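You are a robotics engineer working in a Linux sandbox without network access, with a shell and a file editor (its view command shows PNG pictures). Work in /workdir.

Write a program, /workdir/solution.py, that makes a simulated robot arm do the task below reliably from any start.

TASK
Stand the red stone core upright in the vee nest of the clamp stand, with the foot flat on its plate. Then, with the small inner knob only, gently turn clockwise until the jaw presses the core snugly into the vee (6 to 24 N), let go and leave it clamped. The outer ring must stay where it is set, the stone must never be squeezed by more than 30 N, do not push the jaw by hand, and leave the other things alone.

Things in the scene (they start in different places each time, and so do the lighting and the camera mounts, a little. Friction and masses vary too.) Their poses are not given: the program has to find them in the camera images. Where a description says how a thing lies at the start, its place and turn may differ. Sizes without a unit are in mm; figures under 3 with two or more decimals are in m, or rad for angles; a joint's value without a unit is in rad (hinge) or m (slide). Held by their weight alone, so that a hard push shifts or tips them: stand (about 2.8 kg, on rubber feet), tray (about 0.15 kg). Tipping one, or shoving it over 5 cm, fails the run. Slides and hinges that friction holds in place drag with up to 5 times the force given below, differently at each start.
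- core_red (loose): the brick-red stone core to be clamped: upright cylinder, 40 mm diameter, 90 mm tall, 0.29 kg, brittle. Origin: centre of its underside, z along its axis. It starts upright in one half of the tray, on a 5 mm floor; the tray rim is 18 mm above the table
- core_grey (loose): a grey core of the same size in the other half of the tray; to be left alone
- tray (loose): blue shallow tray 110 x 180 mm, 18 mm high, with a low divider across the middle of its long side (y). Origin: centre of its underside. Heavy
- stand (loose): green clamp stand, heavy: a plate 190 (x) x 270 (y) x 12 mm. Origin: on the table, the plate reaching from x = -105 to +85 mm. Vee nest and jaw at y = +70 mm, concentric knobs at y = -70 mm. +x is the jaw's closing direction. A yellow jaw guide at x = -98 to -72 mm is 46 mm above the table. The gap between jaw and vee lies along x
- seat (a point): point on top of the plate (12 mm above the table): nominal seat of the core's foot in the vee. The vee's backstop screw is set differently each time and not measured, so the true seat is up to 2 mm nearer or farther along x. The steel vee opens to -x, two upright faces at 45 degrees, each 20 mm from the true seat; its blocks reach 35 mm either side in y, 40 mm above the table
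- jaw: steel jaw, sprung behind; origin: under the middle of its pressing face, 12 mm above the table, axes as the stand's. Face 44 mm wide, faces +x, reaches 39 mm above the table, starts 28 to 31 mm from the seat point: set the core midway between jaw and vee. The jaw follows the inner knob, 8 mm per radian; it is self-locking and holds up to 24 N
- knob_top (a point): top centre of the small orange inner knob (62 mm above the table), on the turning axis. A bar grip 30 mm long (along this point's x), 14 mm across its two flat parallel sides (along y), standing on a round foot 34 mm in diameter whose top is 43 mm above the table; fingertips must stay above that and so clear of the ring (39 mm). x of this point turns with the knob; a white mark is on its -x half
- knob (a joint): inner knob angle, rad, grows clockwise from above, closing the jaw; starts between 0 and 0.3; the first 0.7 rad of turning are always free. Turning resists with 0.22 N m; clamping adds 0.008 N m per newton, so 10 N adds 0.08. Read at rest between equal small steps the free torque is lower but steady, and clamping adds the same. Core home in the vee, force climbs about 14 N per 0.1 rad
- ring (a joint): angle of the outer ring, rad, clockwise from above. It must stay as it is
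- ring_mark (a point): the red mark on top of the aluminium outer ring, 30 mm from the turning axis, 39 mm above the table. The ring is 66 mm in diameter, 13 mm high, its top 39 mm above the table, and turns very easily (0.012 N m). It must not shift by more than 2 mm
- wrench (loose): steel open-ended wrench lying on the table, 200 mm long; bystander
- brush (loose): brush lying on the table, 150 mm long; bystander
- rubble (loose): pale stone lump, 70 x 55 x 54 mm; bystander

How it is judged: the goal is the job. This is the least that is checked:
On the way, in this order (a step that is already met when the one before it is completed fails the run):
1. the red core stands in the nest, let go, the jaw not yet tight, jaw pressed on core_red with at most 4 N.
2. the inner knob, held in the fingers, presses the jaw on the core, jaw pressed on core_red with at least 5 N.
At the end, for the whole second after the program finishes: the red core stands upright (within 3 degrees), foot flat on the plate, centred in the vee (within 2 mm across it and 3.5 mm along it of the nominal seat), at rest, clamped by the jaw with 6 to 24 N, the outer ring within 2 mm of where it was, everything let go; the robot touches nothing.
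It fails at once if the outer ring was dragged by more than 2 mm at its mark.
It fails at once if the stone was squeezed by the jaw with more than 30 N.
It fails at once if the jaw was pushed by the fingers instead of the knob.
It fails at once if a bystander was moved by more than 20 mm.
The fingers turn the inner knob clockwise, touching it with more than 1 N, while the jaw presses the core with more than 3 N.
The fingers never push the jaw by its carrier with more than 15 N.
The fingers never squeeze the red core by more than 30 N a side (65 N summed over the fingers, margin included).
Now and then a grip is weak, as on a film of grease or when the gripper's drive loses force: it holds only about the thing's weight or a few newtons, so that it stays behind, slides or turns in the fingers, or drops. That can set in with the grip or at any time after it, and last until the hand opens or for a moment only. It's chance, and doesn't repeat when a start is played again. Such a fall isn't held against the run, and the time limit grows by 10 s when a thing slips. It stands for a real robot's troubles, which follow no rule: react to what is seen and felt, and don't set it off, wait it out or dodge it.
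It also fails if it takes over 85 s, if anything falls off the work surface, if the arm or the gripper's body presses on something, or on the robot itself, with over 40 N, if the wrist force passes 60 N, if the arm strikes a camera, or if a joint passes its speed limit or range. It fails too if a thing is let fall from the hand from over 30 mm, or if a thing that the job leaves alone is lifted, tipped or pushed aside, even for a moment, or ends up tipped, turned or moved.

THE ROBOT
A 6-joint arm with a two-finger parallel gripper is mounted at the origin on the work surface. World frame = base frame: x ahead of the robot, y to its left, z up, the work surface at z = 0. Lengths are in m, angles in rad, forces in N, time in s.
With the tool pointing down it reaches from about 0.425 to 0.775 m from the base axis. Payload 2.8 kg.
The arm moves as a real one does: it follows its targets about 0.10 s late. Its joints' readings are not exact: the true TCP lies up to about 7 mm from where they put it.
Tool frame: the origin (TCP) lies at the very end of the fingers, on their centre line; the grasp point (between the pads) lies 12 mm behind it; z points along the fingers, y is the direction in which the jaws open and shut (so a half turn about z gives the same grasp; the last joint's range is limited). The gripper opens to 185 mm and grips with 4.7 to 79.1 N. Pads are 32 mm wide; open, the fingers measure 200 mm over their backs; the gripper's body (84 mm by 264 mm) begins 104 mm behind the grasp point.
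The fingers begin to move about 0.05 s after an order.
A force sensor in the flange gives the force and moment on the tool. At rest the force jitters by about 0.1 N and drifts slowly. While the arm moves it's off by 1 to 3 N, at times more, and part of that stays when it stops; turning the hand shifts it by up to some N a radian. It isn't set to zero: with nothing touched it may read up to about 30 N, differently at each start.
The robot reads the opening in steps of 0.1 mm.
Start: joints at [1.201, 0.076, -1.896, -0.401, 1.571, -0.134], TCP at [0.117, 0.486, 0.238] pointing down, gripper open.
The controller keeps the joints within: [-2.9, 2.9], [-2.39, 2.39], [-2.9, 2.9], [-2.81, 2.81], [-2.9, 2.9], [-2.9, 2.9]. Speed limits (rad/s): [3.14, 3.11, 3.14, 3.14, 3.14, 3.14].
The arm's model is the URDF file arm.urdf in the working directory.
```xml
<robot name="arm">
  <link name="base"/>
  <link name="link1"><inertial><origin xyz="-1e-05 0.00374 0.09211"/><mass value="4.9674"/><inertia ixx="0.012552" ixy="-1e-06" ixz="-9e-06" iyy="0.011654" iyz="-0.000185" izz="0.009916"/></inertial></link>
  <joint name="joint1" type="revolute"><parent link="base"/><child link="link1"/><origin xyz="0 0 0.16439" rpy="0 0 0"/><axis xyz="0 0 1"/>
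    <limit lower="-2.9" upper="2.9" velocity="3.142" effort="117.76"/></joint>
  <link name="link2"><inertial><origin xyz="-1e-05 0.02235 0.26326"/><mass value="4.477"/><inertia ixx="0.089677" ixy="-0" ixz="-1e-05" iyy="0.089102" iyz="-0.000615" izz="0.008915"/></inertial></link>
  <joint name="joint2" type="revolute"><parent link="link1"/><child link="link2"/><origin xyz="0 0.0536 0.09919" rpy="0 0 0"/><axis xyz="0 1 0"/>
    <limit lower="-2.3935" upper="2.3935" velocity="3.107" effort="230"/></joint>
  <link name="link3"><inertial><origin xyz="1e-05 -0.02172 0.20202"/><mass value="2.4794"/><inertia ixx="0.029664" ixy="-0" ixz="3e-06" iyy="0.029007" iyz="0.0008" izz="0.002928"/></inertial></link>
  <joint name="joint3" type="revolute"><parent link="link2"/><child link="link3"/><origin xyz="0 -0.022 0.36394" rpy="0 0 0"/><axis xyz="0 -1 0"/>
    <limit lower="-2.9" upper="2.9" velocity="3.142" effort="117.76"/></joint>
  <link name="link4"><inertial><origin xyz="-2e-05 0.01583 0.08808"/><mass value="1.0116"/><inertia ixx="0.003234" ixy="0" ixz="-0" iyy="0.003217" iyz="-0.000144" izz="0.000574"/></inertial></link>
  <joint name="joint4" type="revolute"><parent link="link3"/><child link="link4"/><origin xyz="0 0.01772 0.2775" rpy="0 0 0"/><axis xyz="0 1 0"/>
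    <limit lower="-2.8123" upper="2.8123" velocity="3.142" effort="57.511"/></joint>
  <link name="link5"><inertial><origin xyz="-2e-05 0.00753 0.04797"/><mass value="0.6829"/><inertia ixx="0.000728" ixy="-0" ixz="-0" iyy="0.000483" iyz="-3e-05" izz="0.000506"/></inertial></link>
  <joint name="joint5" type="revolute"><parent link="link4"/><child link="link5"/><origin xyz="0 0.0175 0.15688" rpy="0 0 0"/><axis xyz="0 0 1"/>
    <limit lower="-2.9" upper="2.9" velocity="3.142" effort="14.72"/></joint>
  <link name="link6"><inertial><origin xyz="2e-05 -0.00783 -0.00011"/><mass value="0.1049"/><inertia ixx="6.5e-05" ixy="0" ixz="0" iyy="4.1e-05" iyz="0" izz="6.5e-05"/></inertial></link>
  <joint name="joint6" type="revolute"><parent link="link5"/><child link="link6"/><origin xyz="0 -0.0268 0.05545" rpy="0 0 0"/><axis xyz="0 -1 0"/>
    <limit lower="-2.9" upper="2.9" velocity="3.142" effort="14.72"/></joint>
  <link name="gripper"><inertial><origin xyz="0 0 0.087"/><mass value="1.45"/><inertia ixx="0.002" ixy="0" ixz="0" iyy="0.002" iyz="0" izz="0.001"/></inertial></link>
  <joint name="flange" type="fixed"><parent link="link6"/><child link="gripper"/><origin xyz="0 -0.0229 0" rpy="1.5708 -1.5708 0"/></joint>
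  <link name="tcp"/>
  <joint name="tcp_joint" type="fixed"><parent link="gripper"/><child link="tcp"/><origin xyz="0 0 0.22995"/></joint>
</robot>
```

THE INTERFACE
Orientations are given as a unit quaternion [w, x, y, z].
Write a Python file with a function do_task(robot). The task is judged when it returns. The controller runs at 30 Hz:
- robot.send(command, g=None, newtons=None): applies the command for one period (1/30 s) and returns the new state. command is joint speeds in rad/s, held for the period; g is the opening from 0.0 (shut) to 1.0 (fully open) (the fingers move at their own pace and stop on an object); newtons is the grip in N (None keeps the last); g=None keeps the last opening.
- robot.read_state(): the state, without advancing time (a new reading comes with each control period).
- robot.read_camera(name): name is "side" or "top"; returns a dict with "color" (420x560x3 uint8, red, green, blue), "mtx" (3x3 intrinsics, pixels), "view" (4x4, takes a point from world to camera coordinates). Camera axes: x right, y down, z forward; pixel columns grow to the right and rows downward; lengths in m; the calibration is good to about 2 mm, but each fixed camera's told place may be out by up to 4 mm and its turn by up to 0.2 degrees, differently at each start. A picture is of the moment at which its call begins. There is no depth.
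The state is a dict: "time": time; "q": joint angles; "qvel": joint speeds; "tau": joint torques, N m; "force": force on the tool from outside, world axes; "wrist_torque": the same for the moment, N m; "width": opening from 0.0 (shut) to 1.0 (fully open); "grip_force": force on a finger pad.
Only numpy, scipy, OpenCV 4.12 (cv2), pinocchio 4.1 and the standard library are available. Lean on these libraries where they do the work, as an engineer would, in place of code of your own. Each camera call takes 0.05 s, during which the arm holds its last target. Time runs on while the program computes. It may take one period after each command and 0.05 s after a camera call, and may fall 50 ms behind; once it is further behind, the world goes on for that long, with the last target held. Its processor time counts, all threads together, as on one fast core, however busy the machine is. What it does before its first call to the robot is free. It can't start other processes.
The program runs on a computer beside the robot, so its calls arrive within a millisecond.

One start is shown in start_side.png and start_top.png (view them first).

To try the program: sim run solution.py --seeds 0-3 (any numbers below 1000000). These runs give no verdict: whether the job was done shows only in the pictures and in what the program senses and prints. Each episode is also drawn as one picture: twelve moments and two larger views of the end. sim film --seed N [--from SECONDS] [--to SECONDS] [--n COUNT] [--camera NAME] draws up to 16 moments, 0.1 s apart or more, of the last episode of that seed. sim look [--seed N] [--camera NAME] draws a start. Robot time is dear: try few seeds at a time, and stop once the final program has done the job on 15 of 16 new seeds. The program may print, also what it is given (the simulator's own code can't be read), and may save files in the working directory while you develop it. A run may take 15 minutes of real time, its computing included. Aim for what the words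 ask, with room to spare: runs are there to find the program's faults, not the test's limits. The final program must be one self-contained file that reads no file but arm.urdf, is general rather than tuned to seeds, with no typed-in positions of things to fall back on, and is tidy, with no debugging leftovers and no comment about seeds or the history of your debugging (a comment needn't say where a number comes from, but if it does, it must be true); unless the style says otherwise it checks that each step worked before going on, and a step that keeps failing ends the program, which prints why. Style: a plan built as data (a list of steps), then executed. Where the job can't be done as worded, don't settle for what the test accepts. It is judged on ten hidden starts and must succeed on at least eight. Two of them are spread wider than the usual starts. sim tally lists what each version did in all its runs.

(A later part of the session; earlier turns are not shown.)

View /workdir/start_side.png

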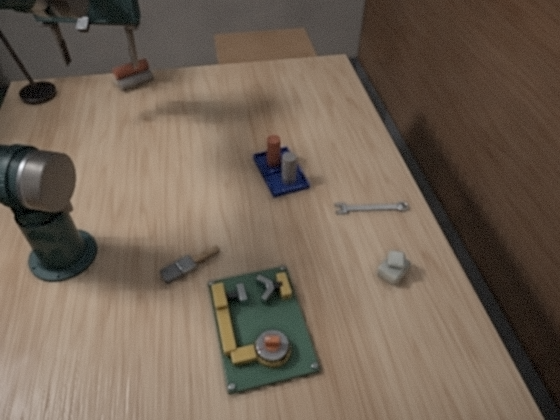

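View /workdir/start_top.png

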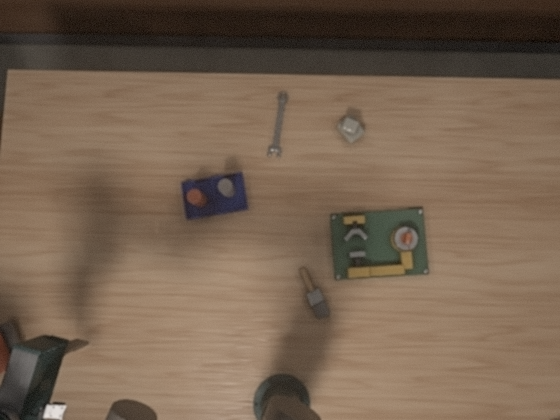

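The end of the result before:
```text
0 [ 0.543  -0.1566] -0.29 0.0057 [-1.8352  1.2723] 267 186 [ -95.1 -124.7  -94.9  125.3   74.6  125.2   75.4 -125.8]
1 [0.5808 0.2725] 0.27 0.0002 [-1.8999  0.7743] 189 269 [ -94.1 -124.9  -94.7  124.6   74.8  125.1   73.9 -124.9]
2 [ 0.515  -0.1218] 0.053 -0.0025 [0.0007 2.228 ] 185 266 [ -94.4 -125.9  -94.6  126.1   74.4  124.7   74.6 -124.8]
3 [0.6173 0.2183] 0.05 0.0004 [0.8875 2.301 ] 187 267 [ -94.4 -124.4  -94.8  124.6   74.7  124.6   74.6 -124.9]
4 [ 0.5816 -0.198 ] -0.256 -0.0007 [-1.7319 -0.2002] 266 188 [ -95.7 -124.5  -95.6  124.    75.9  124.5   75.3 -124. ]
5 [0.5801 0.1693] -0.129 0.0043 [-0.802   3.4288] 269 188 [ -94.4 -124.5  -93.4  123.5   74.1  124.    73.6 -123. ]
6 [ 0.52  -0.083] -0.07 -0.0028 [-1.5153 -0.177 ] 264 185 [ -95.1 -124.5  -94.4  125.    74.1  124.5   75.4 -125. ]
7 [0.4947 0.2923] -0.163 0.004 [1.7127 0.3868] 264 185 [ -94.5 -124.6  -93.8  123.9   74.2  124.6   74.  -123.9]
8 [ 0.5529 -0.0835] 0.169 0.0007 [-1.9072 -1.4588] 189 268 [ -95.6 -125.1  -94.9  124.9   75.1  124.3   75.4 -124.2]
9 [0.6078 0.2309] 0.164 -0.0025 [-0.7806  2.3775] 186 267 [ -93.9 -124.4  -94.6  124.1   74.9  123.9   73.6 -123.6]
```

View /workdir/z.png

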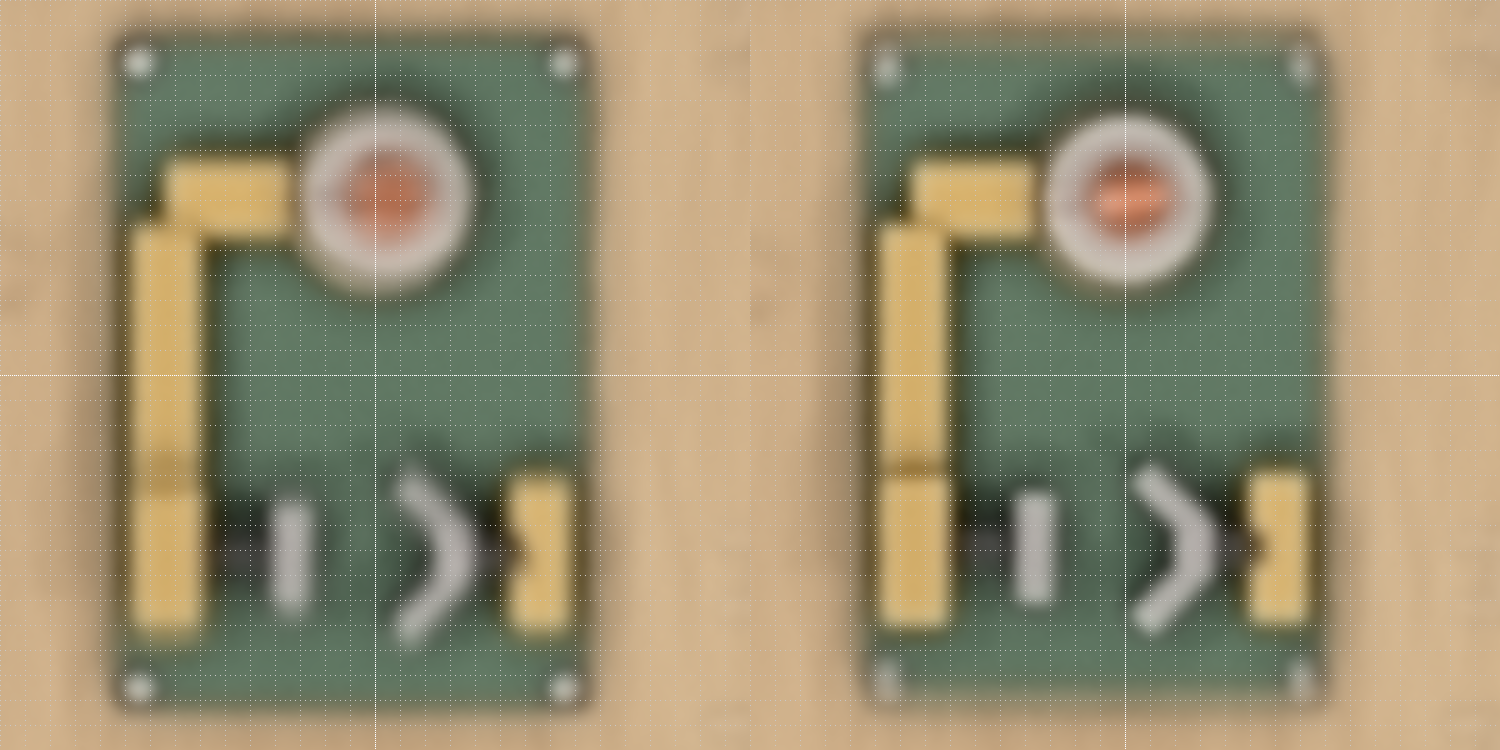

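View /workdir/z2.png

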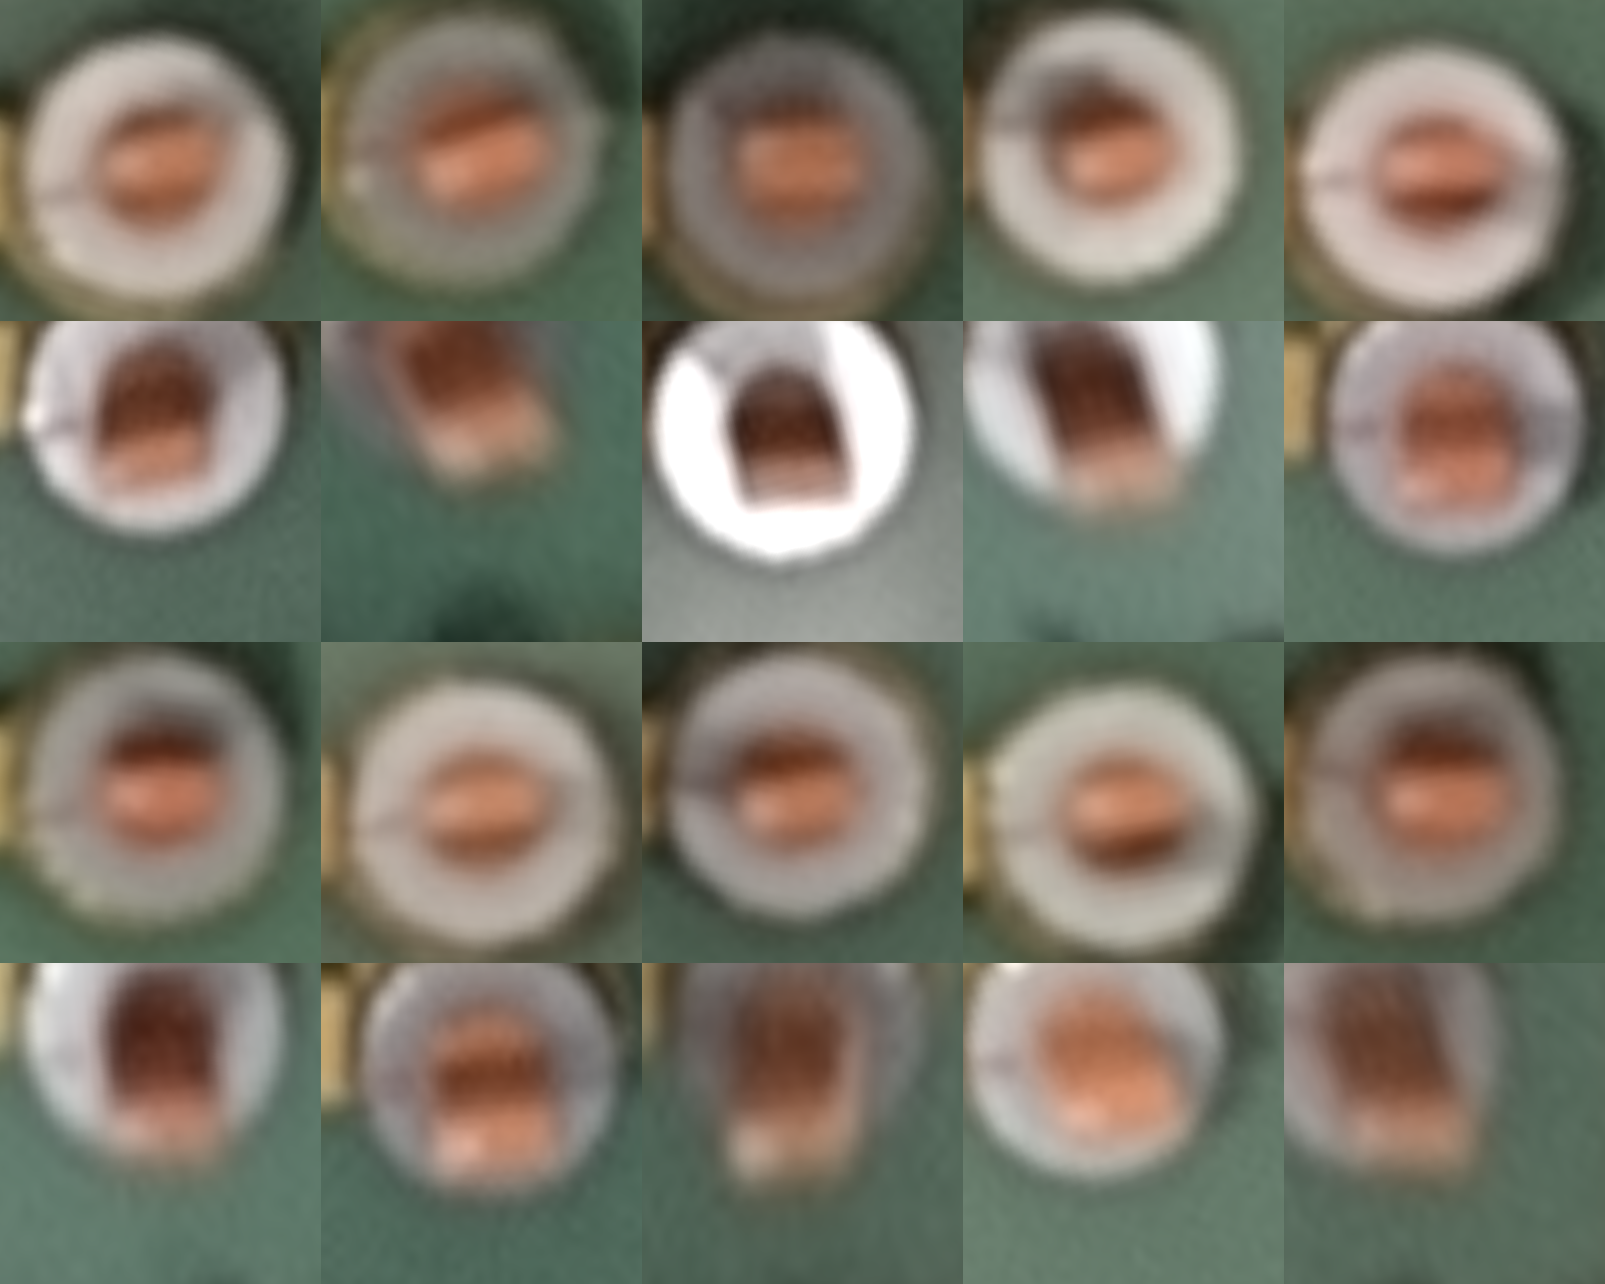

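```bash
cd /workdir; cat > vis.py <<'E'
import cv2
import numpy as np
import pinocchio as pin
from scipy.optimize import least_squares
from scipy.spatial.transform import Rotation
cv2.setNumThreads(1)
def rot2(a): return np.array([[np.cos(a),-np.sin(a)],[np.sin(a),np.cos(a)]])
class Picture:
    def __init__(s,shots):
        s.rgb=np.mean([c['color'] for c in shots],0,dtype=np.float32)
        s.P=np.array(shots[0]['mtx'])@np.array(shots[0]['view'])[:3]
        L=np.log(s.rgb+4); s.rg=L[...,0]-L[...,1]; s.gb=L[...,1]-L[...,2]
    def H(s,z): P=s.P; return np.c_[P[:,0],P[:,1],P[:,2]*z+P[:,3]]
    def back(s,uv,z): return cv2.perspectiveTransform(np.array(uv,float).reshape(-1,1,2),np.linalg.inv(s.H(z)))[:,0]
    def rect(s,im,o,yaw,z,half,res):
        n=int(round(2*half/res))+1
        A=np.eye(3);A[:2,:2]=rot2(yaw)*res;A[:2,2]=o-rot2(yaw)@[half,half]
        return cv2.warpPerspective(im,s.H(z)@A,(n,n),flags=cv2.INTER_CUBIC|cv2.WARP_INVERSE_MAP)
def stand(pic):
    m=((pic.rg<0)&(pic.gb>0)).astype(np.uint8)
    n,lab,st,c=cv2.connectedComponentsWithStats(m)
    k=max((k for k in range(1,n) if pic.back(c[k],0)[0,0]>.3),key=lambda k:st[k,4])
    pts=pic.back(np.argwhere(lab==k)[:,::-1],.012)
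    c,(w,h),a=cv2.minAreaRect((pts*1000).astype(np.float32));a=np.radians(a)
    if w>h:a-=np.pi/2
    o=np.array(c)/1000+rot2(a)@[.01,0]
    B=np.array([[-.095,-.125],[-.095,.125],[.075,.125],[.075,-.125]])
    for it in range(2):
      F=[]
      for b in B:
        p=o+rot2(a)@b
        r=pic.rect(pic.rgb[...,2],p,a,.015,.02,.0005)
        r=cv2.GaussianBlur(r,(0,0),4)-cv2.GaussianBlur(r,(0,0),7)
        _,v,_,l=cv2.minMaxLoc(r[28:53,28:53]);F.append(p+rot2(a)@(np.array(l)-12)*.0005)
      F=np.array(F);Fc=F-F.mean(0);Bc=B-B.mean(0)
      a=np.angle(np.sum((Fc@[1,1j])*np.conj(Bc@[1,1j])));o=F.mean(0)-rot2(a)@B.mean(0)
    return o,a
def down(yaw): return Rotation.from_euler('xz',[np.pi,yaw]).as_matrix()
class Arm:
    def __init__(s,robot):
        s.r=robot; s.m=pin.buildModelFromUrdf('arm.urdf'); s.d=s.m.createData(); s.f=s.m.getFrameId('tcp')
        s.s=robot.read_state(); s.q=np.array(s.s['q']); T=s.fk(s.q); s.p=T.translation.copy(); s.yaw=np.arctan2(T.rotation[1,0],T.rotation[0,0]); s.log=[]; s.tag=''; s.g=None;s.n=None
    def fk(s,q):
        pin.framesForwardKinematics(s.m,s.d,q); return s.d.oMf[s.f].copy()
    def step(s,p=None,yaw=None):
        if p is not None: s.p=np.array(p)
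        if yaw is not None: s.yaw=yaw
        q=s.q.copy();T=pin.SE3(down(s.yaw),s.p)
        for _ in range(3):
            e=pin.log6(s.fk(q).actInv(T)).vector
            q+=np.linalg.solve(pin.computeFrameJacobian(s.m,s.d,q,s.f),e)
        s.s=s.r.send((q-s.q)*30,s.g,s.n); s.q=q
        T=s.fk(np.array(s.s['q']))
        s.log.append((s.tag,np.r_[s.s['time'],s.p*1e3,s.yaw,T.translation*1e3,np.arctan2(T.rotation[1,0],T.rotation[0,0]),s.s['force'],s.s['wrist_torque'],s.s['width']*185,s.s['grip_force']]))
    def wait(s,t):
        F=[]
        for _ in range(round(t*30)): s.step(); F.append(s.s['force'])
        return np.mean(F[-4:],0)
    def go(s,p,yaw,T):
        p0,y0=s.p.copy(),s.yaw;n=round(T*30)
        for i in range(1,n+1):
            u=i/n;u=u**3*(10-15*u+6*u*u); s.step(p0+(p-p0)*u,y0+(yaw-y0)*u)
    def grip(s,w,n): s.g=w/.185;s.n=n
E
cat vis.py > e1.py; cat >> e1.py <<'E'
import pickle
def do_task(robot):
    o,a=stand(Picture([robot.read_camera('top') for _ in range(4)]))
    A=Arm(robot); print(o,a,A.yaw,A.p)
    k=np.r_[o+rot2(a)@[0,-.07],0]; Z=np.array([0,0,1.])
    y=a-.15+np.pi/2
    y+=np.pi*np.round((A.yaw-1.2-y)/np.pi)
    try:
        A.grip(0,20); A.tag='go'; A.go(k+Z*.15,y,2.5); A.go(k+Z*.075,y,.8); print(A.q)
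        f0=A.wait(.5); A.tag='z'
        while A.s['force'][2]-f0[2]<3 and A.p[2]>.05: A.step(A.p-Z*.01/30)
        zt=A.fk(np.array(A.s['q'])).translation[2]; A.wait(.4); print('z',zt)
        k[2]=zt
        A.go(k+Z*.006,y,.4); A.tag='open'; A.grip(.07,4.7); A.wait(.8)
        for yy,w in ((y,.030),(a-.15+np.pi*np.round((y-a+.15+.1)/np.pi),.014)):
            A.grip(.07,4.7);A.tag='turn';A.go(k+Z*.006,yy,1.2)
            u=down(yy)[:,1];c=[]
            for sg in (0,1,-1):
                A.tag='move';A.grip(.07,4.7);A.wait(.4);A.go(k-Z*.01+u*.008*sg,yy,.6);f0=A.wait(.3)
                A.tag='close';A.grip(0,4.7);f=A.wait(1.5)-f0; print(sg,A.s['width']*185,f@u,f);c.append(A.s['width']*.185)
            k+=u*(c[2]-c[1])/4;print('off',(c[2]-c[1])/4)
            A.grip(.07,4.7);A.wait(.5)
        A.go(k+Z*.05,yy,.8)
    finally: pickle.dump(A.log,open(f'data/e1_{int(o[0]*1000)}.pkl','wb'))
E
sim run e1.py --seeds 0-1; cat > pl.py <<'E'
import pickle,sys,numpy as np
np.set_printoptions(precision=3,suppress=True,linewidth=200)
for t,r in pickle.load(open(sys.argv[1],'rb'))[::int(sys.argv[4])]:
    if float(sys.argv[2])<=r[0]<=float(sys.argv[3]): print(f'{t:6s}{r[0]:6.2f} z{r[3]:6.1f} d',(r[5:8]-r[1:4]).round(2),r[9:12].round(1),r[12:15],r[15:].round(1))
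E
python3 pl.py data/e1_54*.pkl 0 14 2
```

```text
seed 0: ran (28.97 s)
  peaks (forces smoothed over 0.04 s; joint_speed as a share of its limit): {'wrist_N': 21.24, 'joint_speed': 0.76}
  printed:
    [ 0.54301585 -0.15672817] -0.2904705384464829 1.335009735865039 [0.11660837 0.48571744 0.23771944]
    [-0.52209229  0.53596959 -1.96114293 -0.92631986  1.57079663 -1.65242175]
    z 0.06622525137131163
    0 34.620598114638646 10.065135932493927 [ 9.06672833 -4.37140915 -7.67223601]
    1 39.419492902806375 -10.025259732559316 [-9.23122161  3.92890396  9.1638233 ]
    -1 50.045617076606355 8.977592142854034 [ 8.58146908 -2.8501732  -7.58665079]
    off 0.0026565310434499955
    0 27.536515332105324 -8.200324615103103 [-7.64960178 -5.45994678  4.0804088 ]
    1 43.418571892946154 -7.893768736214845 [-8.48664267 -4.7264991   0.81286867]
    -1 21.25224834759996 5.1824774227074775 [ 9.86026989  1.08164375 -2.56640248]
    off -0.005541580886336548
seed 1: ran (28.93 s)
  peaks (forces smoothed over 0.04 s; joint_speed as a share of its limit): {'wrist_N': 16.42, 'joint_speed': 0.76}
  printed:
    [0.58089881 0.27232135] 0.2699269457959476 1.3349981221348286 [0.11661115 0.48571549 0.23770838]
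    [ 0.22358069  0.65724787 -1.70319284 -0.78964804  1.57079595 -1.46714626]
    z 0.06649506540541189
    0 45.9322786867483 9.479619219053655 [ 9.45889454  0.74109473 -7.05380208]
    1 31.07855672337198 3.3026517784817786 [ 2.76323773  4.67454731 -3.46809821]
    -1 61.70007584787085 8.452720598139749 [ 8.44045978  0.60920794 -6.76393221]
    off 0.007655379781124717
    0 24.56577093943006 -7.46342088096451 [-7.61024713 -8.43449015  6.01851646]
    1 44.44690649041067 -8.926846219596207 [-1.88131591 -9.21813663  4.09653626]
    -1 14.053906165348359 -1.3341266552164348 [-0.96692365 -1.46029786  0.53256044]
    off -0.007598250081265577
seed 0 drawn, picture: /workdir/pics/film_12_0.png
seed 1 drawn, picture: /workdir/pics/film_12_1.png
2 run
go      0.23 z 237.7 d [-0.01  0.02  0.01] [  8.8  16.5 -27.9] [ 0.445 -0.547 -0.183] [185.   0.]
go      0.30 z 237.7 d [-0.24  0.43  0.15] [  8.4  16.3 -27.8] [ 0.44  -0.538 -0.173] [180.9   0. ]
go      0.37 z 237.5 d [-1.01  2.08  0.96] [  8.3  16.6 -28.2] [ 0.441 -0.527 -0.173] [170.5   0. ]
go      0.43 z 237.1 d [-2.25  5.57  2.82] [  8.   17.  -27.8] [ 0.483 -0.489 -0.178] [158.5   0. ]
go      0.50 z 236.5 d [-3.78  8.97  3.88] [  8.2  17.5 -27.6] [ 0.508 -0.489 -0.18 ] [146.   0.]
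go      0.57 z 235.5 d [-5.74 11.8   3.71] [  8.1  18.4 -29. ] [ 0.528 -0.49  -0.188] [133.6   0. ]
go      0.63 z 234.3 d [-7.83 14.82  3.37] [  7.7  18.5 -28.3] [ 0.534 -0.469 -0.187] [121.   0.]
go      0.70 z 232.6 d [-10.01  18.44   3.49] [  7.1  17.8 -28.1] [ 0.53  -0.473 -0.182] [108.4   0. ]
go      0.77 z 230.7 d [-12.23  22.62   4.05] [  6.4  18.2 -26.3] [ 0.567 -0.456 -0.185] [95.9  0. ]
go      0.83 z 228.3 d [-14.49  26.9    4.68] [  6.6  17.7 -26.9] [ 0.551 -0.455 -0.184] [83.3  0. ]
go      0.90 z 225.6 d [-16.75  31.04   5.25] [  7.7  17.7 -28. ] [ 0.548 -0.483 -0.198] [70.7  0. ]
go      0.97 z 222.6 d [-18.92  34.98   5.76] [  7.   17.4 -28.8] [ 0.54  -0.478 -0.192] [58.2  0. ]
go      1.03 z 219.3 d [-20.92  38.65   6.27] [  8.2  18.8 -26.8] [ 0.536 -0.475 -0.179] [45.6  0. ]
go      1.10 z 215.7 d [-22.73  42.02   6.76] [  8.4  18.  -28.3] [ 0.516 -0.494 -0.186] [33.  0.]
go      1.17 z 211.9 d [-24.31  45.02   7.23] [  8.7  17.9 -28.6] [ 0.51  -0.492 -0.193] [20.5  0. ]
go      1.23 z 207.8 d [-25.6   47.62   7.7 ] [  8.4  17.9 -28.4] [ 0.471 -0.501 -0.186] [8. 0.]
go      1.30 z 203.6 d [-26.56  49.77   8.16] [  7.2  17.5 -28.1] [ 0.479 -0.504 -0.19 ] [1.9 0. ]
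go      1.37 z 199.3 d [-27.18  51.4    8.62] [  8.6  19.7 -29.1] [ 0.454 -0.527 -0.189] [0.5 0. ]
go      1.43 z 195.0 d [-27.48  52.45   9.03] [  9.3  16.1 -28.2] [ 0.434 -0.519 -0.182] [0.5 0. ]
go      1.50 z 190.6 d [-27.44  52.83   9.92] [  9.3  18.6 -28.2] [ 0.42  -0.517 -0.2  ] [0.5 0. ]
go      1.57 z 186.2 d [-26.98  52.55  11.02] [  8.3  17.  -27.7] [ 0.401 -0.511 -0.186] [0.5 0. ]
go      1.63 z 182.0 d [-27.92  51.44   9.77] [  9.9  16.2 -26.3] [ 0.353 -0.566 -0.185] [0.5 0. ]
go      1.70 z 177.8 d [-29.38  50.01   7.55] [  9.2  16.4 -28.6] [ 0.351 -0.521 -0.191] [0.5 0. ]
go      1.77 z 173.9 d [-28.98  48.17   6.77] [  9.6  18.  -29.2] [ 0.338 -0.574 -0.193] [0.5 0. ]
go      1.83 z 170.2 d [-27.74  45.76   6.41] [  9.8  16.7 -28.1] [ 0.34  -0.586 -0.192] [0.5 0. ]
go      1.90 z 166.7 d [-26.27  42.87   5.9 ] [ 10.9  15.4 -28. ] [ 0.282 -0.607 -0.18 ] [0.5 0. ]
go      1.97 z 163.5 d [-24.53  39.57   5.32] [ 11.5  15.3 -28.3] [ 0.319 -0.62  -0.196] [0.5 0. ]
go      2.03 z 160.7 d [-22.51  35.9    4.78] [ 11.5  16.4 -27.6] [ 0.286 -0.611 -0.191] [0.5 0. ]
go      2.10 z 158.2 d [-20.25  31.94   4.27] [ 10.2  15.6 -27.4] [ 0.272 -0.619 -0.198] [0.5 0. ]
go      2.17 z 156.0 d [-17.33  27.52   4.2 ] [  9.9  15.9 -28.7] [ 0.293 -0.601 -0.188] [0.5 0. ]
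go      2.23 z 154.2 d [-13.78  22.71   4.67] [ 10.6  16.3 -27.3] [ 0.267 -0.628 -0.189] [0.5 0. ]
go      2.30 z 152.8 d [-11.14  18.34   4.42] [ 10.6  16.7 -27.5] [ 0.285 -0.619 -0.19 ] [0.5 0. ]
go      2.37 z 151.7 d [-8.78 14.2   3.96] [ 10.1  15.4 -28.8] [ 0.252 -0.614 -0.192] [0.5 0. ]
go      2.43 z 150.9 d [-6.53 10.33  3.55] [ 10.9  15.9 -28.2] [ 0.287 -0.601 -0.199] [0.5 0. ]
go      2.50 z 150.4 d [-4.49  6.85  3.22] [ 10.6  15.6 -28.5] [ 0.268 -0.616 -0.191] [0.5 0. ]
go      2.57 z 150.1 d [-2.78  3.99  2.79] [ 11.2  15.8 -27.7] [ 0.307 -0.607 -0.187] [0.5 0. ]
go      2.63 z 150.0 d [-1.29  1.82  2.36] [ 10.9  15.9 -28. ] [ 0.296 -0.613 -0.194] [0.5 0. ]
go      2.70 z 150.0 d [-0.28  0.51  1.96] [ 10.4  16.3 -28.5] [ 0.311 -0.583 -0.189] [0.5 0. ]
go      2.77 z 149.6 d [0.14 0.13 2.04] [ 10.5  16.7 -28.4] [ 0.339 -0.571 -0.185] [0.5 0. ]
go      2.83 z 147.3 d [0.2 0.1 3.9] [ 10.3  16.5 -27.5] [ 0.352 -0.562 -0.186] [0.5 0. ]
go      2.90 z 142.2 d [0.21 0.1  7.59] [ 10.2  16.7 -28.6] [ 0.412 -0.495 -0.2  ] [0.5 0. ]
go      2.97 z 134.3 d [ 2.39 -1.16 13.88] [ 10.9  16.7 -25.5] [ 0.341 -0.597 -0.187] [0.5 0. ]
go      3.03 z 124.0 d [ 3.27 -1.67 18.2 ] [ 11.6  15.9 -25.8] [ 0.361 -0.601 -0.197] [0.5 0. ]
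go      3.10 z 112.5 d [ 3.01 -1.51 20.07] [ 11.1  16.9 -26.6] [ 0.361 -0.566 -0.188] [0.5 0. ]
go      3.17 z 101.0 d [ 2.64 -1.3  20.1 ] [ 10.4  16.5 -28.1] [ 0.366 -0.584 -0.194] [0.5 0. ]
go      3.23 z  90.7 d [ 2.25 -1.09 18.29] [ 11.1  15.7 -28.5] [ 0.346 -0.587 -0.187] [0.5 0. ]
go      3.30 z  82.8 d [ 1.81 -0.83 14.79] [ 10.4  16.  -29.1] [ 0.358 -0.565 -0.188] [0.5 0. ]
go      3.37 z  77.7 d [ 1.33 -0.55 10.16] [ 10.3  14.9 -28.6] [ 0.322 -0.572 -0.185] [0.5 0. ]
go      3.43 z  75.4 d [ 0.97 -0.35  5.44] [ 10.1  16.3 -28.8] [ 0.346 -0.57  -0.187] [0.5 0. ]
go      3.50 z  75.0 d [ 0.85 -0.28  2.02] [ 10.4  17.  -28.6] [ 0.367 -0.558 -0.193] [0.5 0. ]
go      3.57 z  75.0 d [ 0.94 -0.34  0.97] [ 10.1  16.4 -28.2] [ 0.358 -0.56  -0.188] [0.5 0. ]
go      3.63 z  75.0 d [ 1.26 -0.52  1.23] [ 10.1  15.9 -28.6] [ 0.332 -0.582 -0.181] [0.5 0. ]
go      3.70 z  75.0 d [ 1.29 -0.52  1.25] [ 10.3  16.2 -28.2] [ 0.342 -0.576 -0.185] [0.5 0. ]
go      3.77 z  75.0 d [ 1.14 -0.44  1.13] [ 10.4  16.1 -28.2] [ 0.345 -0.569 -0.19 ] [0.5 0. ]
go      3.83 z  75.0 d [ 0.98 -0.35  1.  ] [ 10.3  15.7 -28. ] [ 0.332 -0.573 -0.187] [0.5 0. ]
go      3.90 z  75.0 d [ 0.87 -0.28  0.89] [ 10.5  15.6 -28.2] [ 0.33  -0.57  -0.186] [0.5 0. ]
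go      3.97 z  75.0 d [ 0.8  -0.24  0.83] [ 10.2  16.  -28.1] [ 0.342 -0.571 -0.183] [0.5 0. ]
z       4.03 z  74.7 d [ 0.75 -0.23  1.12] [ 10.   16.4 -27.8] [ 0.353 -0.562 -0.192] [0.5 0. ]
z       4.10 z  74.0 d [ 0.8  -0.34  1.86] [ 10.2  16.  -27.9] [ 0.35  -0.553 -0.2  ] [0.5 0. ]
z       4.17 z  73.3 d [ 0.94 -0.59  2.62] [ 10.2  16.3 -27.6] [ 0.359 -0.565 -0.189] [0.5 0. ]
z       4.23 z  72.7 d [ 0.95 -0.69  2.8 ] [ 11.   16.  -27.6] [ 0.344 -0.583 -0.189] [0.5 0. ]
z       4.30 z  72.0 d [ 0.81 -0.63  2.51] [ 11.   16.2 -28.1] [ 0.344 -0.588 -0.191] [0.5 0. ]
z       4.37 z  71.3 d [ 0.67 -0.55  2.17] [  9.9  16.1 -28.7] [ 0.336 -0.561 -0.189] [0.5 0. ]
z       4.43 z  70.7 d [ 0.59 -0.5   1.94] [ 10.3  16.7 -28.1] [ 0.352 -0.569 -0.189] [0.5 0. ]
z       4.50 z  70.0 d [ 0.57 -0.48  1.82] [ 10.8  16.  -27.4] [ 0.339 -0.579 -0.189] [0.5 0. ]
z       4.57 z  69.3 d [ 0.55 -0.48  1.76] [ 10.8  16.1 -27.6] [ 0.34  -0.574 -0.186] [0.5 0. ]
z       4.63 z  68.7 d [ 0.56 -0.48  1.73] [ 10.2  16.4 -27.4] [ 0.346 -0.553 -0.188] [0.5 0. ]
z       4.70 z  68.0 d [ 0.56 -0.47  1.7 ] [ 10.1  16.4 -27.2] [ 0.359 -0.564 -0.194] [0.5 0. ]
z       4.77 z  67.3 d [ 0.54 -0.48  1.68] [ 10.1  15.9 -27.8] [ 0.346 -0.572 -0.192] [0.5 0. ]
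z       4.83 z  66.7 d [ 0.54 -0.48  1.69] [ 10.4  16.1 -27.7] [ 0.338 -0.574 -0.193] [0.5 0. ]
z       4.90 z  66.0 d [ 0.54 -0.47  1.67] [ 10.5  16.3 -27.9] [ 0.344 -0.568 -0.189] [0.5 0. ]
z       4.97 z  65.3 d [ 0.54 -0.48  1.67] [ 10.3  16.3 -27.8] [ 0.349 -0.564 -0.188] [0.5 0. ]
z       5.03 z  64.7 d [ 0.55 -0.48  1.68] [  9.9  16.4 -25.9] [ 0.363 -0.491 -0.199] [0.5 1.4]
z       5.10 z  64.3 d [ 0.79 -0.62  1.81] [  1.4  20.8 -13.3] [ 1.486  1.703 -0.243] [0.5 7.3]
z       5.17 z  64.3 d [ 0.85 -0.65  1.77] [ -1.   21.5 -10.2] [ 1.782  2.283 -0.259] [0.5 8.6]
z       5.23 z  64.3 d [ 0.84 -0.65  1.77] [ -0.8  21.8 -10.1] [ 1.781  2.282 -0.247] [0.5 8.6]
z       5.30 z  64.3 d [ 0.84 -0.66  1.78] [ -0.8  22.1 -10.6] [ 1.783  2.293 -0.244] [0.5 8.5]
z       5.37 z  64.3 d [ 0.84 -0.65  1.77] [ -0.6  21.9 -10.3] [ 1.781  2.303 -0.255] [0.5 8.5]
z       5.43 z  64.3 d [ 0.85 -0.65  1.77] [ -0.9  22.1 -10.6] [ 1.786  2.299 -0.248] [0.5 8.5]
z       5.50 z  64.4 d [ 0.84 -0.65  1.73] [ -1.1  21.9 -10.7] [ 1.783  2.294 -0.25 ] [0.5 8.5]
z       5.57 z  65.2 d [ 0.84 -0.65  0.95] [ -1.   21.8 -10.4] [ 1.783  2.298 -0.247] [0.5 8.5]
z       5.63 z  67.1 d [ 0.84 -0.65 -0.96] [ -1.   21.9 -10.3] [ 1.784  2.292 -0.249] [0.5 8.5]
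z       5.70 z  69.5 d [ 0.71 -0.58 -3.31] [  4.6  18.9 -16.7] [ 1.03   0.854 -0.213] [0.5 5.6]
z       5.77 z  71.4 d [-0.27 -0.01 -4.99] [ 10.8  16.2 -27.7] [ 0.337 -0.618 -0.196] [0.5 0. ]
z       5.83 z  72.2 d [-1.61  0.77 -5.18] [ 10.6  16.5 -28.6] [ 0.358 -0.568 -0.206] [0.5 0. ]
open    5.90 z  72.2 d [-1.83  0.89 -3.68] [ 10.3  15.5 -27.7] [ 0.332 -0.56  -0.193] [0.5 0. ]
open    5.97 z  72.2 d [-1.09  0.46 -2.  ] [ 10.9  15.7 -27.2] [ 0.323 -0.596 -0.192] [4.6 0. ]
open    6.03 z  72.2 d [-0.48  0.11 -0.98] [ 10.7  16.7 -28.2] [ 0.347 -0.597 -0.197] [15.  0.]
open    6.10 z  72.2 d [-0.18 -0.06 -0.51] [ 10.5  17.3 -28.6] [ 0.362 -0.596 -0.198] [27.  0.]
open    6.17 z  72.2 d [-0.02 -0.16 -0.21] [ 10.3  16.8 -28.4] [ 0.351 -0.593 -0.199] [39.4  0. ]
open    6.23 z  72.2 d [ 0.13 -0.23  0.03] [ 10.6  16.2 -28.5] [ 0.332 -0.6   -0.191] [52.  0.]
open    6.30 z  72.2 d [ 0.24 -0.31  0.23] [ 10.4  16.5 -28.6] [ 0.355 -0.582 -0.192] [64.  0.]
open    6.37 z  72.2 d [ 0.35 -0.36  0.41] [ 10.7  16.6 -28.5] [ 0.361 -0.594 -0.193] [68.6  0. ]
open    6.43 z  72.2 d [ 0.4  -0.4   0.52] [ 10.6  16.5 -28.3] [ 0.356 -0.588 -0.196] [69.6  0. ]
open    6.50 z  72.2 d [ 0.45 -0.43  0.61] [ 10.7  16.8 -28.2] [ 0.363 -0.582 -0.198] [69.9  0. ]
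open    6.57 z  72.2 d [ 0.48 -0.43  0.64] [ 10.5  16.3 -28.6] [ 0.353 -0.578 -0.202] [69.9  0. ]
open    6.63 z  72.2 d [ 0.49 -0.45  0.68] [ 10.4  16.8 -28.2] [ 0.351 -0.582 -0.19 ] [70.  0.]
turn    6.70 z  72.2 d [ 0.5  -0.45  0.69] [ 10.6  16.7 -28.3] [ 0.359 -0.587 -0.194] [70.  0.]
turn    6.77 z  72.2 d [ 0.52 -0.46  0.71] [ 10.5  16.6 -28.3] [ 0.36  -0.574 -0.199] [70.  0.]
turn    6.83 z  72.2 d [ 0.52 -0.46  0.72] [ 10.1  16.9 -28.2] [ 0.36  -0.58  -0.191] [70.  0.]
turn    6.90 z  72.2 d [ 0.52 -0.46  0.72] [ 10.2  16.5 -28. ] [ 0.363 -0.58  -0.201] [70.  0.]
turn    6.97 z  72.2 d [ 0.52 -0.46  0.72] [ 10.2  16.6 -28.4] [ 0.362 -0.574 -0.202] [70.  0.]
turn    7.03 z  72.2 d [ 0.53 -0.47  0.73] [ 10.6  16.4 -28.4] [ 0.364 -0.568 -0.196] [70.  0.]
turn    7.10 z  72.2 d [ 0.53 -0.47  0.73] [ 10.4  17.  -28.3] [ 0.363 -0.579 -0.199] [70.  0.]
turn    7.17 z  72.2 d [ 0.53 -0.47  0.73] [ 10.4  16.8 -28.3] [ 0.359 -0.58  -0.194] [70.  0.]
turn    7.23 z  72.2 d [ 0.52 -0.46  0.73] [ 10.5  16.8 -28.3] [ 0.361 -0.586 -0.2  ] [70.  0.]
turn    7.30 z  72.2 d [ 0.53 -0.47  0.72] [ 10.5  16.9 -28.4] [ 0.359 -0.568 -0.197] [70.  0.]
turn    7.37 z  72.2 d [ 0.53 -0.47  0.73] [ 10.3  17.  -28.5] [ 0.361 -0.578 -0.192] [70.  0.]
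turn    7.43 z  72.2 d [ 0.53 -0.46  0.73] [ 10.5  16.7 -28.3] [ 0.354 -0.58  -0.193] [70.  0.]
turn    7.50 z  72.2 d [ 0.53 -0.46  0.74] [ 10.5  16.5 -28.3] [ 0.357 -0.581 -0.2  ] [70.  0.]
turn    7.57 z  72.2 d [ 0.54 -0.47  0.74] [ 10.5  16.7 -28.2] [ 0.354 -0.572 -0.192] [70.  0.]
turn    7.63 z  72.2 d [ 0.53 -0.47  0.73] [ 10.5  16.7 -28.2] [ 0.367 -0.579 -0.196] [70.  0.]
turn    7.70 z  72.2 d [ 0.52 -0.47  0.73] [ 10.4  16.7 -28.2] [ 0.358 -0.585 -0.195] [70.  0.]
turn    7.77 z  72.2 d [ 0.53 -0.47  0.74] [ 10.6  16.7 -28.4] [ 0.353 -0.582 -0.194] [70.  0.]
turn    7.83 z  72.2 d [ 0.54 -0.47  0.74] [ 10.3  16.8 -28.2] [ 0.36  -0.575 -0.2  ] [70.  0.]
move    7.90 z  72.2 d [ 0.53 -0.47  0.74] [ 10.4  16.9 -28.5] [ 0.357 -0.584 -0.2  ] [70.  0.]
move    7.97 z  72.2 d [ 0.53 -0.47  0.73] [ 10.4  16.8 -28.5] [ 0.367 -0.576 -0.198] [70.  0.]
move    8.03 z  72.2 d [ 0.53 -0.47  0.73] [ 10.3  16.6 -28.4] [ 0.361 -0.589 -0.197] [70.  0.]
move    8.10 z  72.2 d [ 0.53 -0.47  0.73] [ 10.8  17.2 -28.2] [ 0.363 -0.572 -0.201] [70.  0.]
move    8.17 z  72.2 d [ 0.53 -0.46  0.73] [ 10.4  16.9 -28.4] [ 0.356 -0.572 -0.195] [70.  0.]
move    8.23 z  72.2 d [ 0.54 -0.46  0.74] [ 10.7  16.9 -28.3] [ 0.36  -0.582 -0.204] [70.  0.]
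move    8.30 z  72.2 d [ 0.53 -0.47  0.76] [ 10.7  16.9 -28.6] [ 0.36  -0.577 -0.202] [70.  0.]
move    8.37 z  71.7 d [ 0.53 -0.47  1.31] [ 10.5  16.8 -28.5] [ 0.35  -0.577 -0.195] [70.  0.]
move    8.43 z  70.1 d [ 0.52 -0.47  2.89] [ 10.4  16.7 -28.3] [ 0.364 -0.58  -0.196] [70.  0.]
move    8.50 z  67.5 d [ 0.64 -0.53  5.52] [ 10.3  17.5 -28.6] [ 0.403 -0.528 -0.197] [70.  0.]
move    8.57 z  64.2 d [ 2.01 -1.32  8.48] [ 10.5  16.6 -27.4] [ 0.357 -0.551 -0.187] [70.  0.]
move    8.63 z  61.0 d [ 3.25 -2.04  9.66] [ 10.5  15.4 -27.6] [ 0.335 -0.575 -0.183] [70.  0.]
move    8.70 z  58.4 d [ 3.01 -1.89  8.19] [ 10.6  16.  -27. ] [ 0.358 -0.57  -0.186] [70.  0.]
move    8.77 z  56.8 d [ 1.88 -1.24  5.22] [ 11.3  16.  -28.4] [ 0.341 -0.572 -0.19 ] [70.  0.]
move    8.83 z  56.3 d [ 0.97 -0.71  2.43] [ 10.2  16.4 -28.4] [ 0.361 -0.552 -0.19 ] [70.  0.]
move    8.90 z  56.2 d [ 0.61 -0.51  0.91] [ 10.2  16.2 -28.4] [ 0.349 -0.567 -0.197] [70.  0.]
move    8.97 z  56.2 d [ 0.67 -0.55  0.72] [ 10.1  15.8 -27.4] [ 0.331 -0.57  -0.191] [70.  0.]
move    9.03 z  56.2 d [ 0.81 -0.62  0.85] [ 10.3  15.7 -27.2] [ 0.324 -0.569 -0.182] [70.  0.]
move    9.10 z  56.2 d [ 0.79 -0.61  0.83] [ 10.1  16.  -27.6] [ 0.328 -0.564 -0.187] [70.  0.]
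move    9.17 z  56.2 d [ 0.71 -0.57  0.77] [ 10.2  15.9 -27.5] [ 0.339 -0.561 -0.18 ] [70.  0.]
close   9.23 z  56.2 d [ 0.63 -0.54  0.72] [ 10.   15.9 -27.4] [ 0.337 -0.551 -0.187] [69.2  0. ]
close   9.30 z  56.2 d [ 0.59 -0.5   0.67] [ 10.3  15.8 -27.2] [ 0.341 -0.552 -0.187] [61.1  0. ]
close   9.37 z  56.2 d [ 0.56 -0.49  0.65] [ 10.6  15.9 -27.4] [ 0.347 -0.557 -0.193] [49.6  0. ]
close   9.43 z  56.2 d [ 0.55 -0.48  0.65] [ 10.4  15.8 -27.3] [ 0.342 -0.553 -0.187] [37.2  0. ]
close   9.50 z  56.2 d [ 0.94 -0.69  0.96] [ 18.8  11.7 -35.7] [-0.568 -2.546 -0.176] [34.6  4.6]
close   9.57 z  56.2 d [ 0.92 -0.67  0.93] [ 19.1  11.7 -35.3] [-0.588 -2.555 -0.18 ] [34.6  4.6]
close   9.63 z  56.2 d [ 0.93 -0.68  0.94] [ 19.2  11.8 -35.6] [-0.604 -2.562 -0.185] [34.6  4.6]
close   9.70 z  56.2 d [ 0.92 -0.68  0.93] [ 19.1  11.5 -35.3] [-0.598 -2.57  -0.186] [34.6  4.6]
close   9.77 z  56.2 d [ 0.92 -0.69  0.93] [ 18.8  11.6 -35.3] [-0.605 -2.564 -0.178] [34.6  4.6]
close   9.83 z  56.2 d [ 0.92 -0.68  0.93] [ 19.   11.3 -35.3] [-0.606 -2.564 -0.186] [34.6  4.6]
close   9.90 z  56.2 d [ 0.93 -0.68  0.94] [ 19.1  11.7 -35.5] [-0.603 -2.566 -0.187] [34.6  4.6]
close   9.97 z  56.2 d [ 0.92 -0.69  0.94] [ 18.9  11.4 -35.7] [-0.609 -2.564 -0.176] [34.6  4.6]
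close  10.03 z  56.2 d [ 0.92 -0.68  0.94] [ 19.2  11.5 -35.6] [-0.604 -2.566 -0.176] [34.6  4.6]
close  10.10 z  56.2 d [ 0.93 -0.68  0.93] [ 19.   11.4 -35.3] [-0.609 -2.569 -0.186] [34.6  4.6]
close  10.17 z  56.2 d [ 0.92 -0.68  0.94] [ 18.8  11.5 -35.3] [-0.601 -2.562 -0.182] [34.6  4.6]
close  10.23 z  56.2 d [ 0.92 -0.68  0.93] [ 19.1  11.4 -35.4] [-0.605 -2.56  -0.177] [34.6  4.6]
close  10.30 z  56.2 d [ 0.92 -0.67  0.93] [ 19.1  11.3 -35.3] [-0.607 -2.565 -0.175] [34.6  4.6]
close  10.37 z  56.2 d [ 0.93 -0.69  0.94] [ 18.8  11.5 -35.3] [-0.602 -2.573 -0.186] [34.6  4.6]
close  10.43 z  56.2 d [ 0.92 -0.69  0.93] [ 19.2  11.2 -35.5] [-0.611 -2.554 -0.176] [34.6  4.6]
close  10.50 z  56.2 d [ 0.93 -0.68  0.94] [ 19.2  11.6 -35.3] [-0.607 -2.565 -0.182] [34.6  4.6]
close  10.57 z  56.2 d [ 0.92 -0.68  0.93] [ 19.   11.3 -35.5] [-0.602 -2.571 -0.177] [34.6  4.6]
close  10.63 z  56.2 d [ 0.92 -0.68  0.93] [ 19.1  11.4 -35.1] [-0.599 -2.569 -0.178] [34.6  4.6]
move   10.70 z  56.2 d [ 0.92 -0.68  0.93] [ 19.3  11.6 -35.5] [-0.605 -2.564 -0.18 ] [34.6  4.6]
move   10.77 z  56.2 d [ 0.88 -0.67  0.94] [ 10.5  15.6 -27.1] [ 0.305 -0.592 -0.191] [38.7  0. ]
move   10.83 z  56.2 d [ 0.88 -0.67  0.93] [ 10.4  15.5 -27.3] [ 0.316 -0.576 -0.188] [49.1  0. ]
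move   10.90 z  56.2 d [ 0.86 -0.66  0.92] [ 10.5  16.  -27.4] [ 0.33  -0.567 -0.179] [61.1  0. ]
move   10.97 z  56.2 d [ 0.86 -0.66  0.91] [ 10.3  15.9 -27.6] [ 0.342 -0.563 -0.184] [67.9  0. ]
move   11.03 z  56.2 d [ 0.86 -0.66  0.91] [ 10.3  15.7 -27.6] [ 0.331 -0.562 -0.19 ] [69.5  0. ]
move   11.10 z  56.2 d [ 0.86 -0.66  0.93] [ 10.4  15.5 -27.6] [ 0.329 -0.565 -0.181] [69.8  0. ]
move   11.17 z  56.2 d [ 0.61 -0.54  0.91] [ 10.1  15.8 -27.6] [ 0.329 -0.564 -0.184] [69.9  0. ]
move   11.23 z  56.2 d [-0.1  -0.2   0.93] [ 10.5  16.  -27.8] [ 0.332 -0.559 -0.186] [70.  0.]
move   11.30 z  56.2 d [-1.3   0.36  0.88] [ 10.4  15.7 -27.1] [ 0.323 -0.579 -0.194] [70.  0.]
move   11.37 z  56.2 d [-2.77  1.06  0.26] [  9.4  16.1 -27.6] [ 0.349 -0.517 -0.183] [70.  0.]
move   11.43 z  56.2 d [-3.25  1.19 -0.12] [ 10.4  16.6 -28.7] [ 0.362 -0.547 -0.19 ] [70.  0.]
move   11.50 z  56.2 d [-2.49  0.62  0.13] [ 10.1  16.4 -28.7] [ 0.34  -0.569 -0.182] [70.  0.]
move   11.57 z  56.2 d [-1.39 -0.09  0.46] [ 10.5  16.7 -28.2] [ 0.343 -0.596 -0.195] [70.  0.]
move   11.63 z  56.2 d [-0.46 -0.63  0.6 ] [  9.9  15.9 -27.1] [ 0.321 -0.565 -0.201] [70.  0.]
move   11.70 z  56.2 d [ 0.14 -0.7   0.61] [ 10.4  16.2 -28. ] [ 0.34  -0.58  -0.182] [70.  0.]
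move   11.77 z  56.2 d [ 0.33 -0.57  0.6 ] [ 10.4  16.1 -27.9] [ 0.342 -0.575 -0.191] [70.  0.]
move   11.83 z  56.2 d [ 0.36 -0.42  0.58] [ 10.5  16.3 -28.2] [ 0.347 -0.58  -0.196] [70.  0.]
move   11.90 z  56.2 d [ 0.39 -0.33  0.57] [ 11.   16.2 -28.2] [ 0.341 -0.582 -0.192] [70.  0.]
move   11.97 z  56.2 d [ 0.45 -0.31  0.61] [ 10.8  16.5 -28.2] [ 0.348 -0.589 -0.198] [70.  0.]
close  12.03 z  56.2 d [ 0.51 -0.31  0.65] [ 10.9  16.  -28.3] [ 0.342 -0.577 -0.192] [69.2  0. ]
close  12.10 z  56.2 d [ 0.54 -0.3   0.66] [ 10.6  16.  -28.3] [ 0.342 -0.578 -0.188] [61.1  0. ]
close  12.17 z  56.2 d [ 0.56 -0.31  0.67] [ 10.7  16.2 -28.2] [ 0.337 -0.574 -0.194] [49.6  0. ]
close  12.23 z  56.2 d [ 0.28 -0.18  0.47] [ -0.2  21.4 -20.9] [ 1.389  2.004 -0.272] [39.5  4.8]
close  12.30 z  56.2 d [ 0.22 -0.15  0.42] [  1.6  20.1 -19.3] [ 1.225  1.75  -0.276] [39.4  4.7]
close  12.37 z  56.2 d [ 0.21 -0.14  0.41] [  1.8  20.1 -18.9] [ 1.236  1.776 -0.271] [39.4  4.7]
close  12.43 z  56.2 d [ 0.21 -0.16  0.42] [  1.4  20.3 -19. ] [ 1.24   1.774 -0.272] [39.4  4.7]
close  12.50 z  56.2 d [ 0.22 -0.14  0.41] [  1.8  20.  -18.7] [ 1.234  1.775 -0.276] [39.4  4.7]
close  12.57 z  56.2 d [ 0.21 -0.15  0.41] [  1.7  20.2 -19.2] [ 1.233  1.773 -0.27 ] [39.4  4.7]
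close  12.63 z  56.2 d [ 0.21 -0.15  0.42] [  1.5  20.2 -18.6] [ 1.232  1.769 -0.271] [39.4  4.7]
close  12.70 z  56.2 d [ 0.21 -0.14  0.42] [  1.8  20.3 -19. ] [ 1.244  1.782 -0.27 ] [39.4  4.7]
close  12.77 z  56.2 d [ 0.21 -0.15  0.42] [  1.7  20.  -18.9] [ 1.239  1.774 -0.272] [39.4  4.7]
close  12.83 z  56.2 d [ 0.22 -0.16  0.43] [  1.7  20.1 -18.8] [ 1.231  1.771 -0.272] [39.4  4.7]
close  12.90 z  56.2 d [ 0.2  -0.15  0.4 ] [  1.7  20.4 -18.8] [ 1.232  1.776 -0.275] [39.4  4.7]
close  12.97 z  56.2 d [ 0.21 -0.15  0.42] [  1.6  19.9 -18.8] [ 1.231  1.772 -0.266] [39.4  4.7]
close  13.03 z  56.2 d [ 0.21 -0.14  0.41] [  1.7  20.2 -18.9] [ 1.234  1.775 -0.277] [39.4  4.7]
close  13.10 z  56.2 d [ 0.22 -0.15  0.42] [  1.7  20.1 -19.3] [ 1.232  1.77  -0.27 ] [39.4  4.7]
close  13.17 z  56.2 d [ 0.21 -0.16  0.42] [  1.6  20.4 -18.8] [ 1.239  1.769 -0.279] [39.4  4.7]
close  13.23 z  56.2 d [ 0.22 -0.15  0.42] [  1.7  20.2 -19. ] [ 1.232  1.762 -0.27 ] [39.4  4.7]
close  13.30 z  56.2 d [ 0.21 -0.16  0.42] [  1.6  19.9 -19.4] [ 1.237  1.766 -0.268] [39.4  4.7]
close  13.37 z  56.2 d [ 0.21 -0.14  0.42] [  1.5  20.2 -18.9] [ 1.236  1.769 -0.269] [39.4  4.7]
close  13.43 z  56.2 d [ 0.21 -0.15  0.42] [  1.4  20.2 -18.9] [ 1.235  1.77  -0.274] [39.4  4.7]
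move   13.50 z  56.2 d [ 0.21 -0.15  0.42] [  1.7  20.1 -19. ] [ 1.238  1.78  -0.28 ] [39.4  4.7]
move   13.57 z  56.2 d [ 0.28 -0.15  0.42] [ 10.2  16.5 -28. ] [ 0.344 -0.598 -0.191] [43.5  0. ]
move   13.63 z  56.2 d [ 0.28 -0.15  0.43] [ 10.4  16.3 -27.8] [ 0.336 -0.576 -0.188] [53.9  0. ]
move   13.70 z  56.2 d [ 0.28 -0.14  0.43] [ 10.5  16.4 -27.9] [ 0.342 -0.576 -0.187] [64.9  0. ]
move   13.77 z  56.2 d [ 0.27 -0.15  0.42] [ 10.4  16.5 -27.7] [ 0.349 -0.579 -0.192] [68.8  0. ]
move   13.83 z  56.2 d [ 0.28 -0.15  0.43] [ 10.1  16.4 -27.9] [ 0.347 -0.571 -0.187] [69.7  0. ]
move   13.90 z  56.2 d [ 0.3  -0.14  0.42] [ 10.3  16.4 -27.7] [ 0.349 -0.573 -0.194] [69.9  0. ]
move   13.97 z  56.2 d [ 0.79 -0.38  0.42] [ 10.2  16.3 -27.8] [ 0.353 -0.568 -0.194] [69.9  0. ]
```

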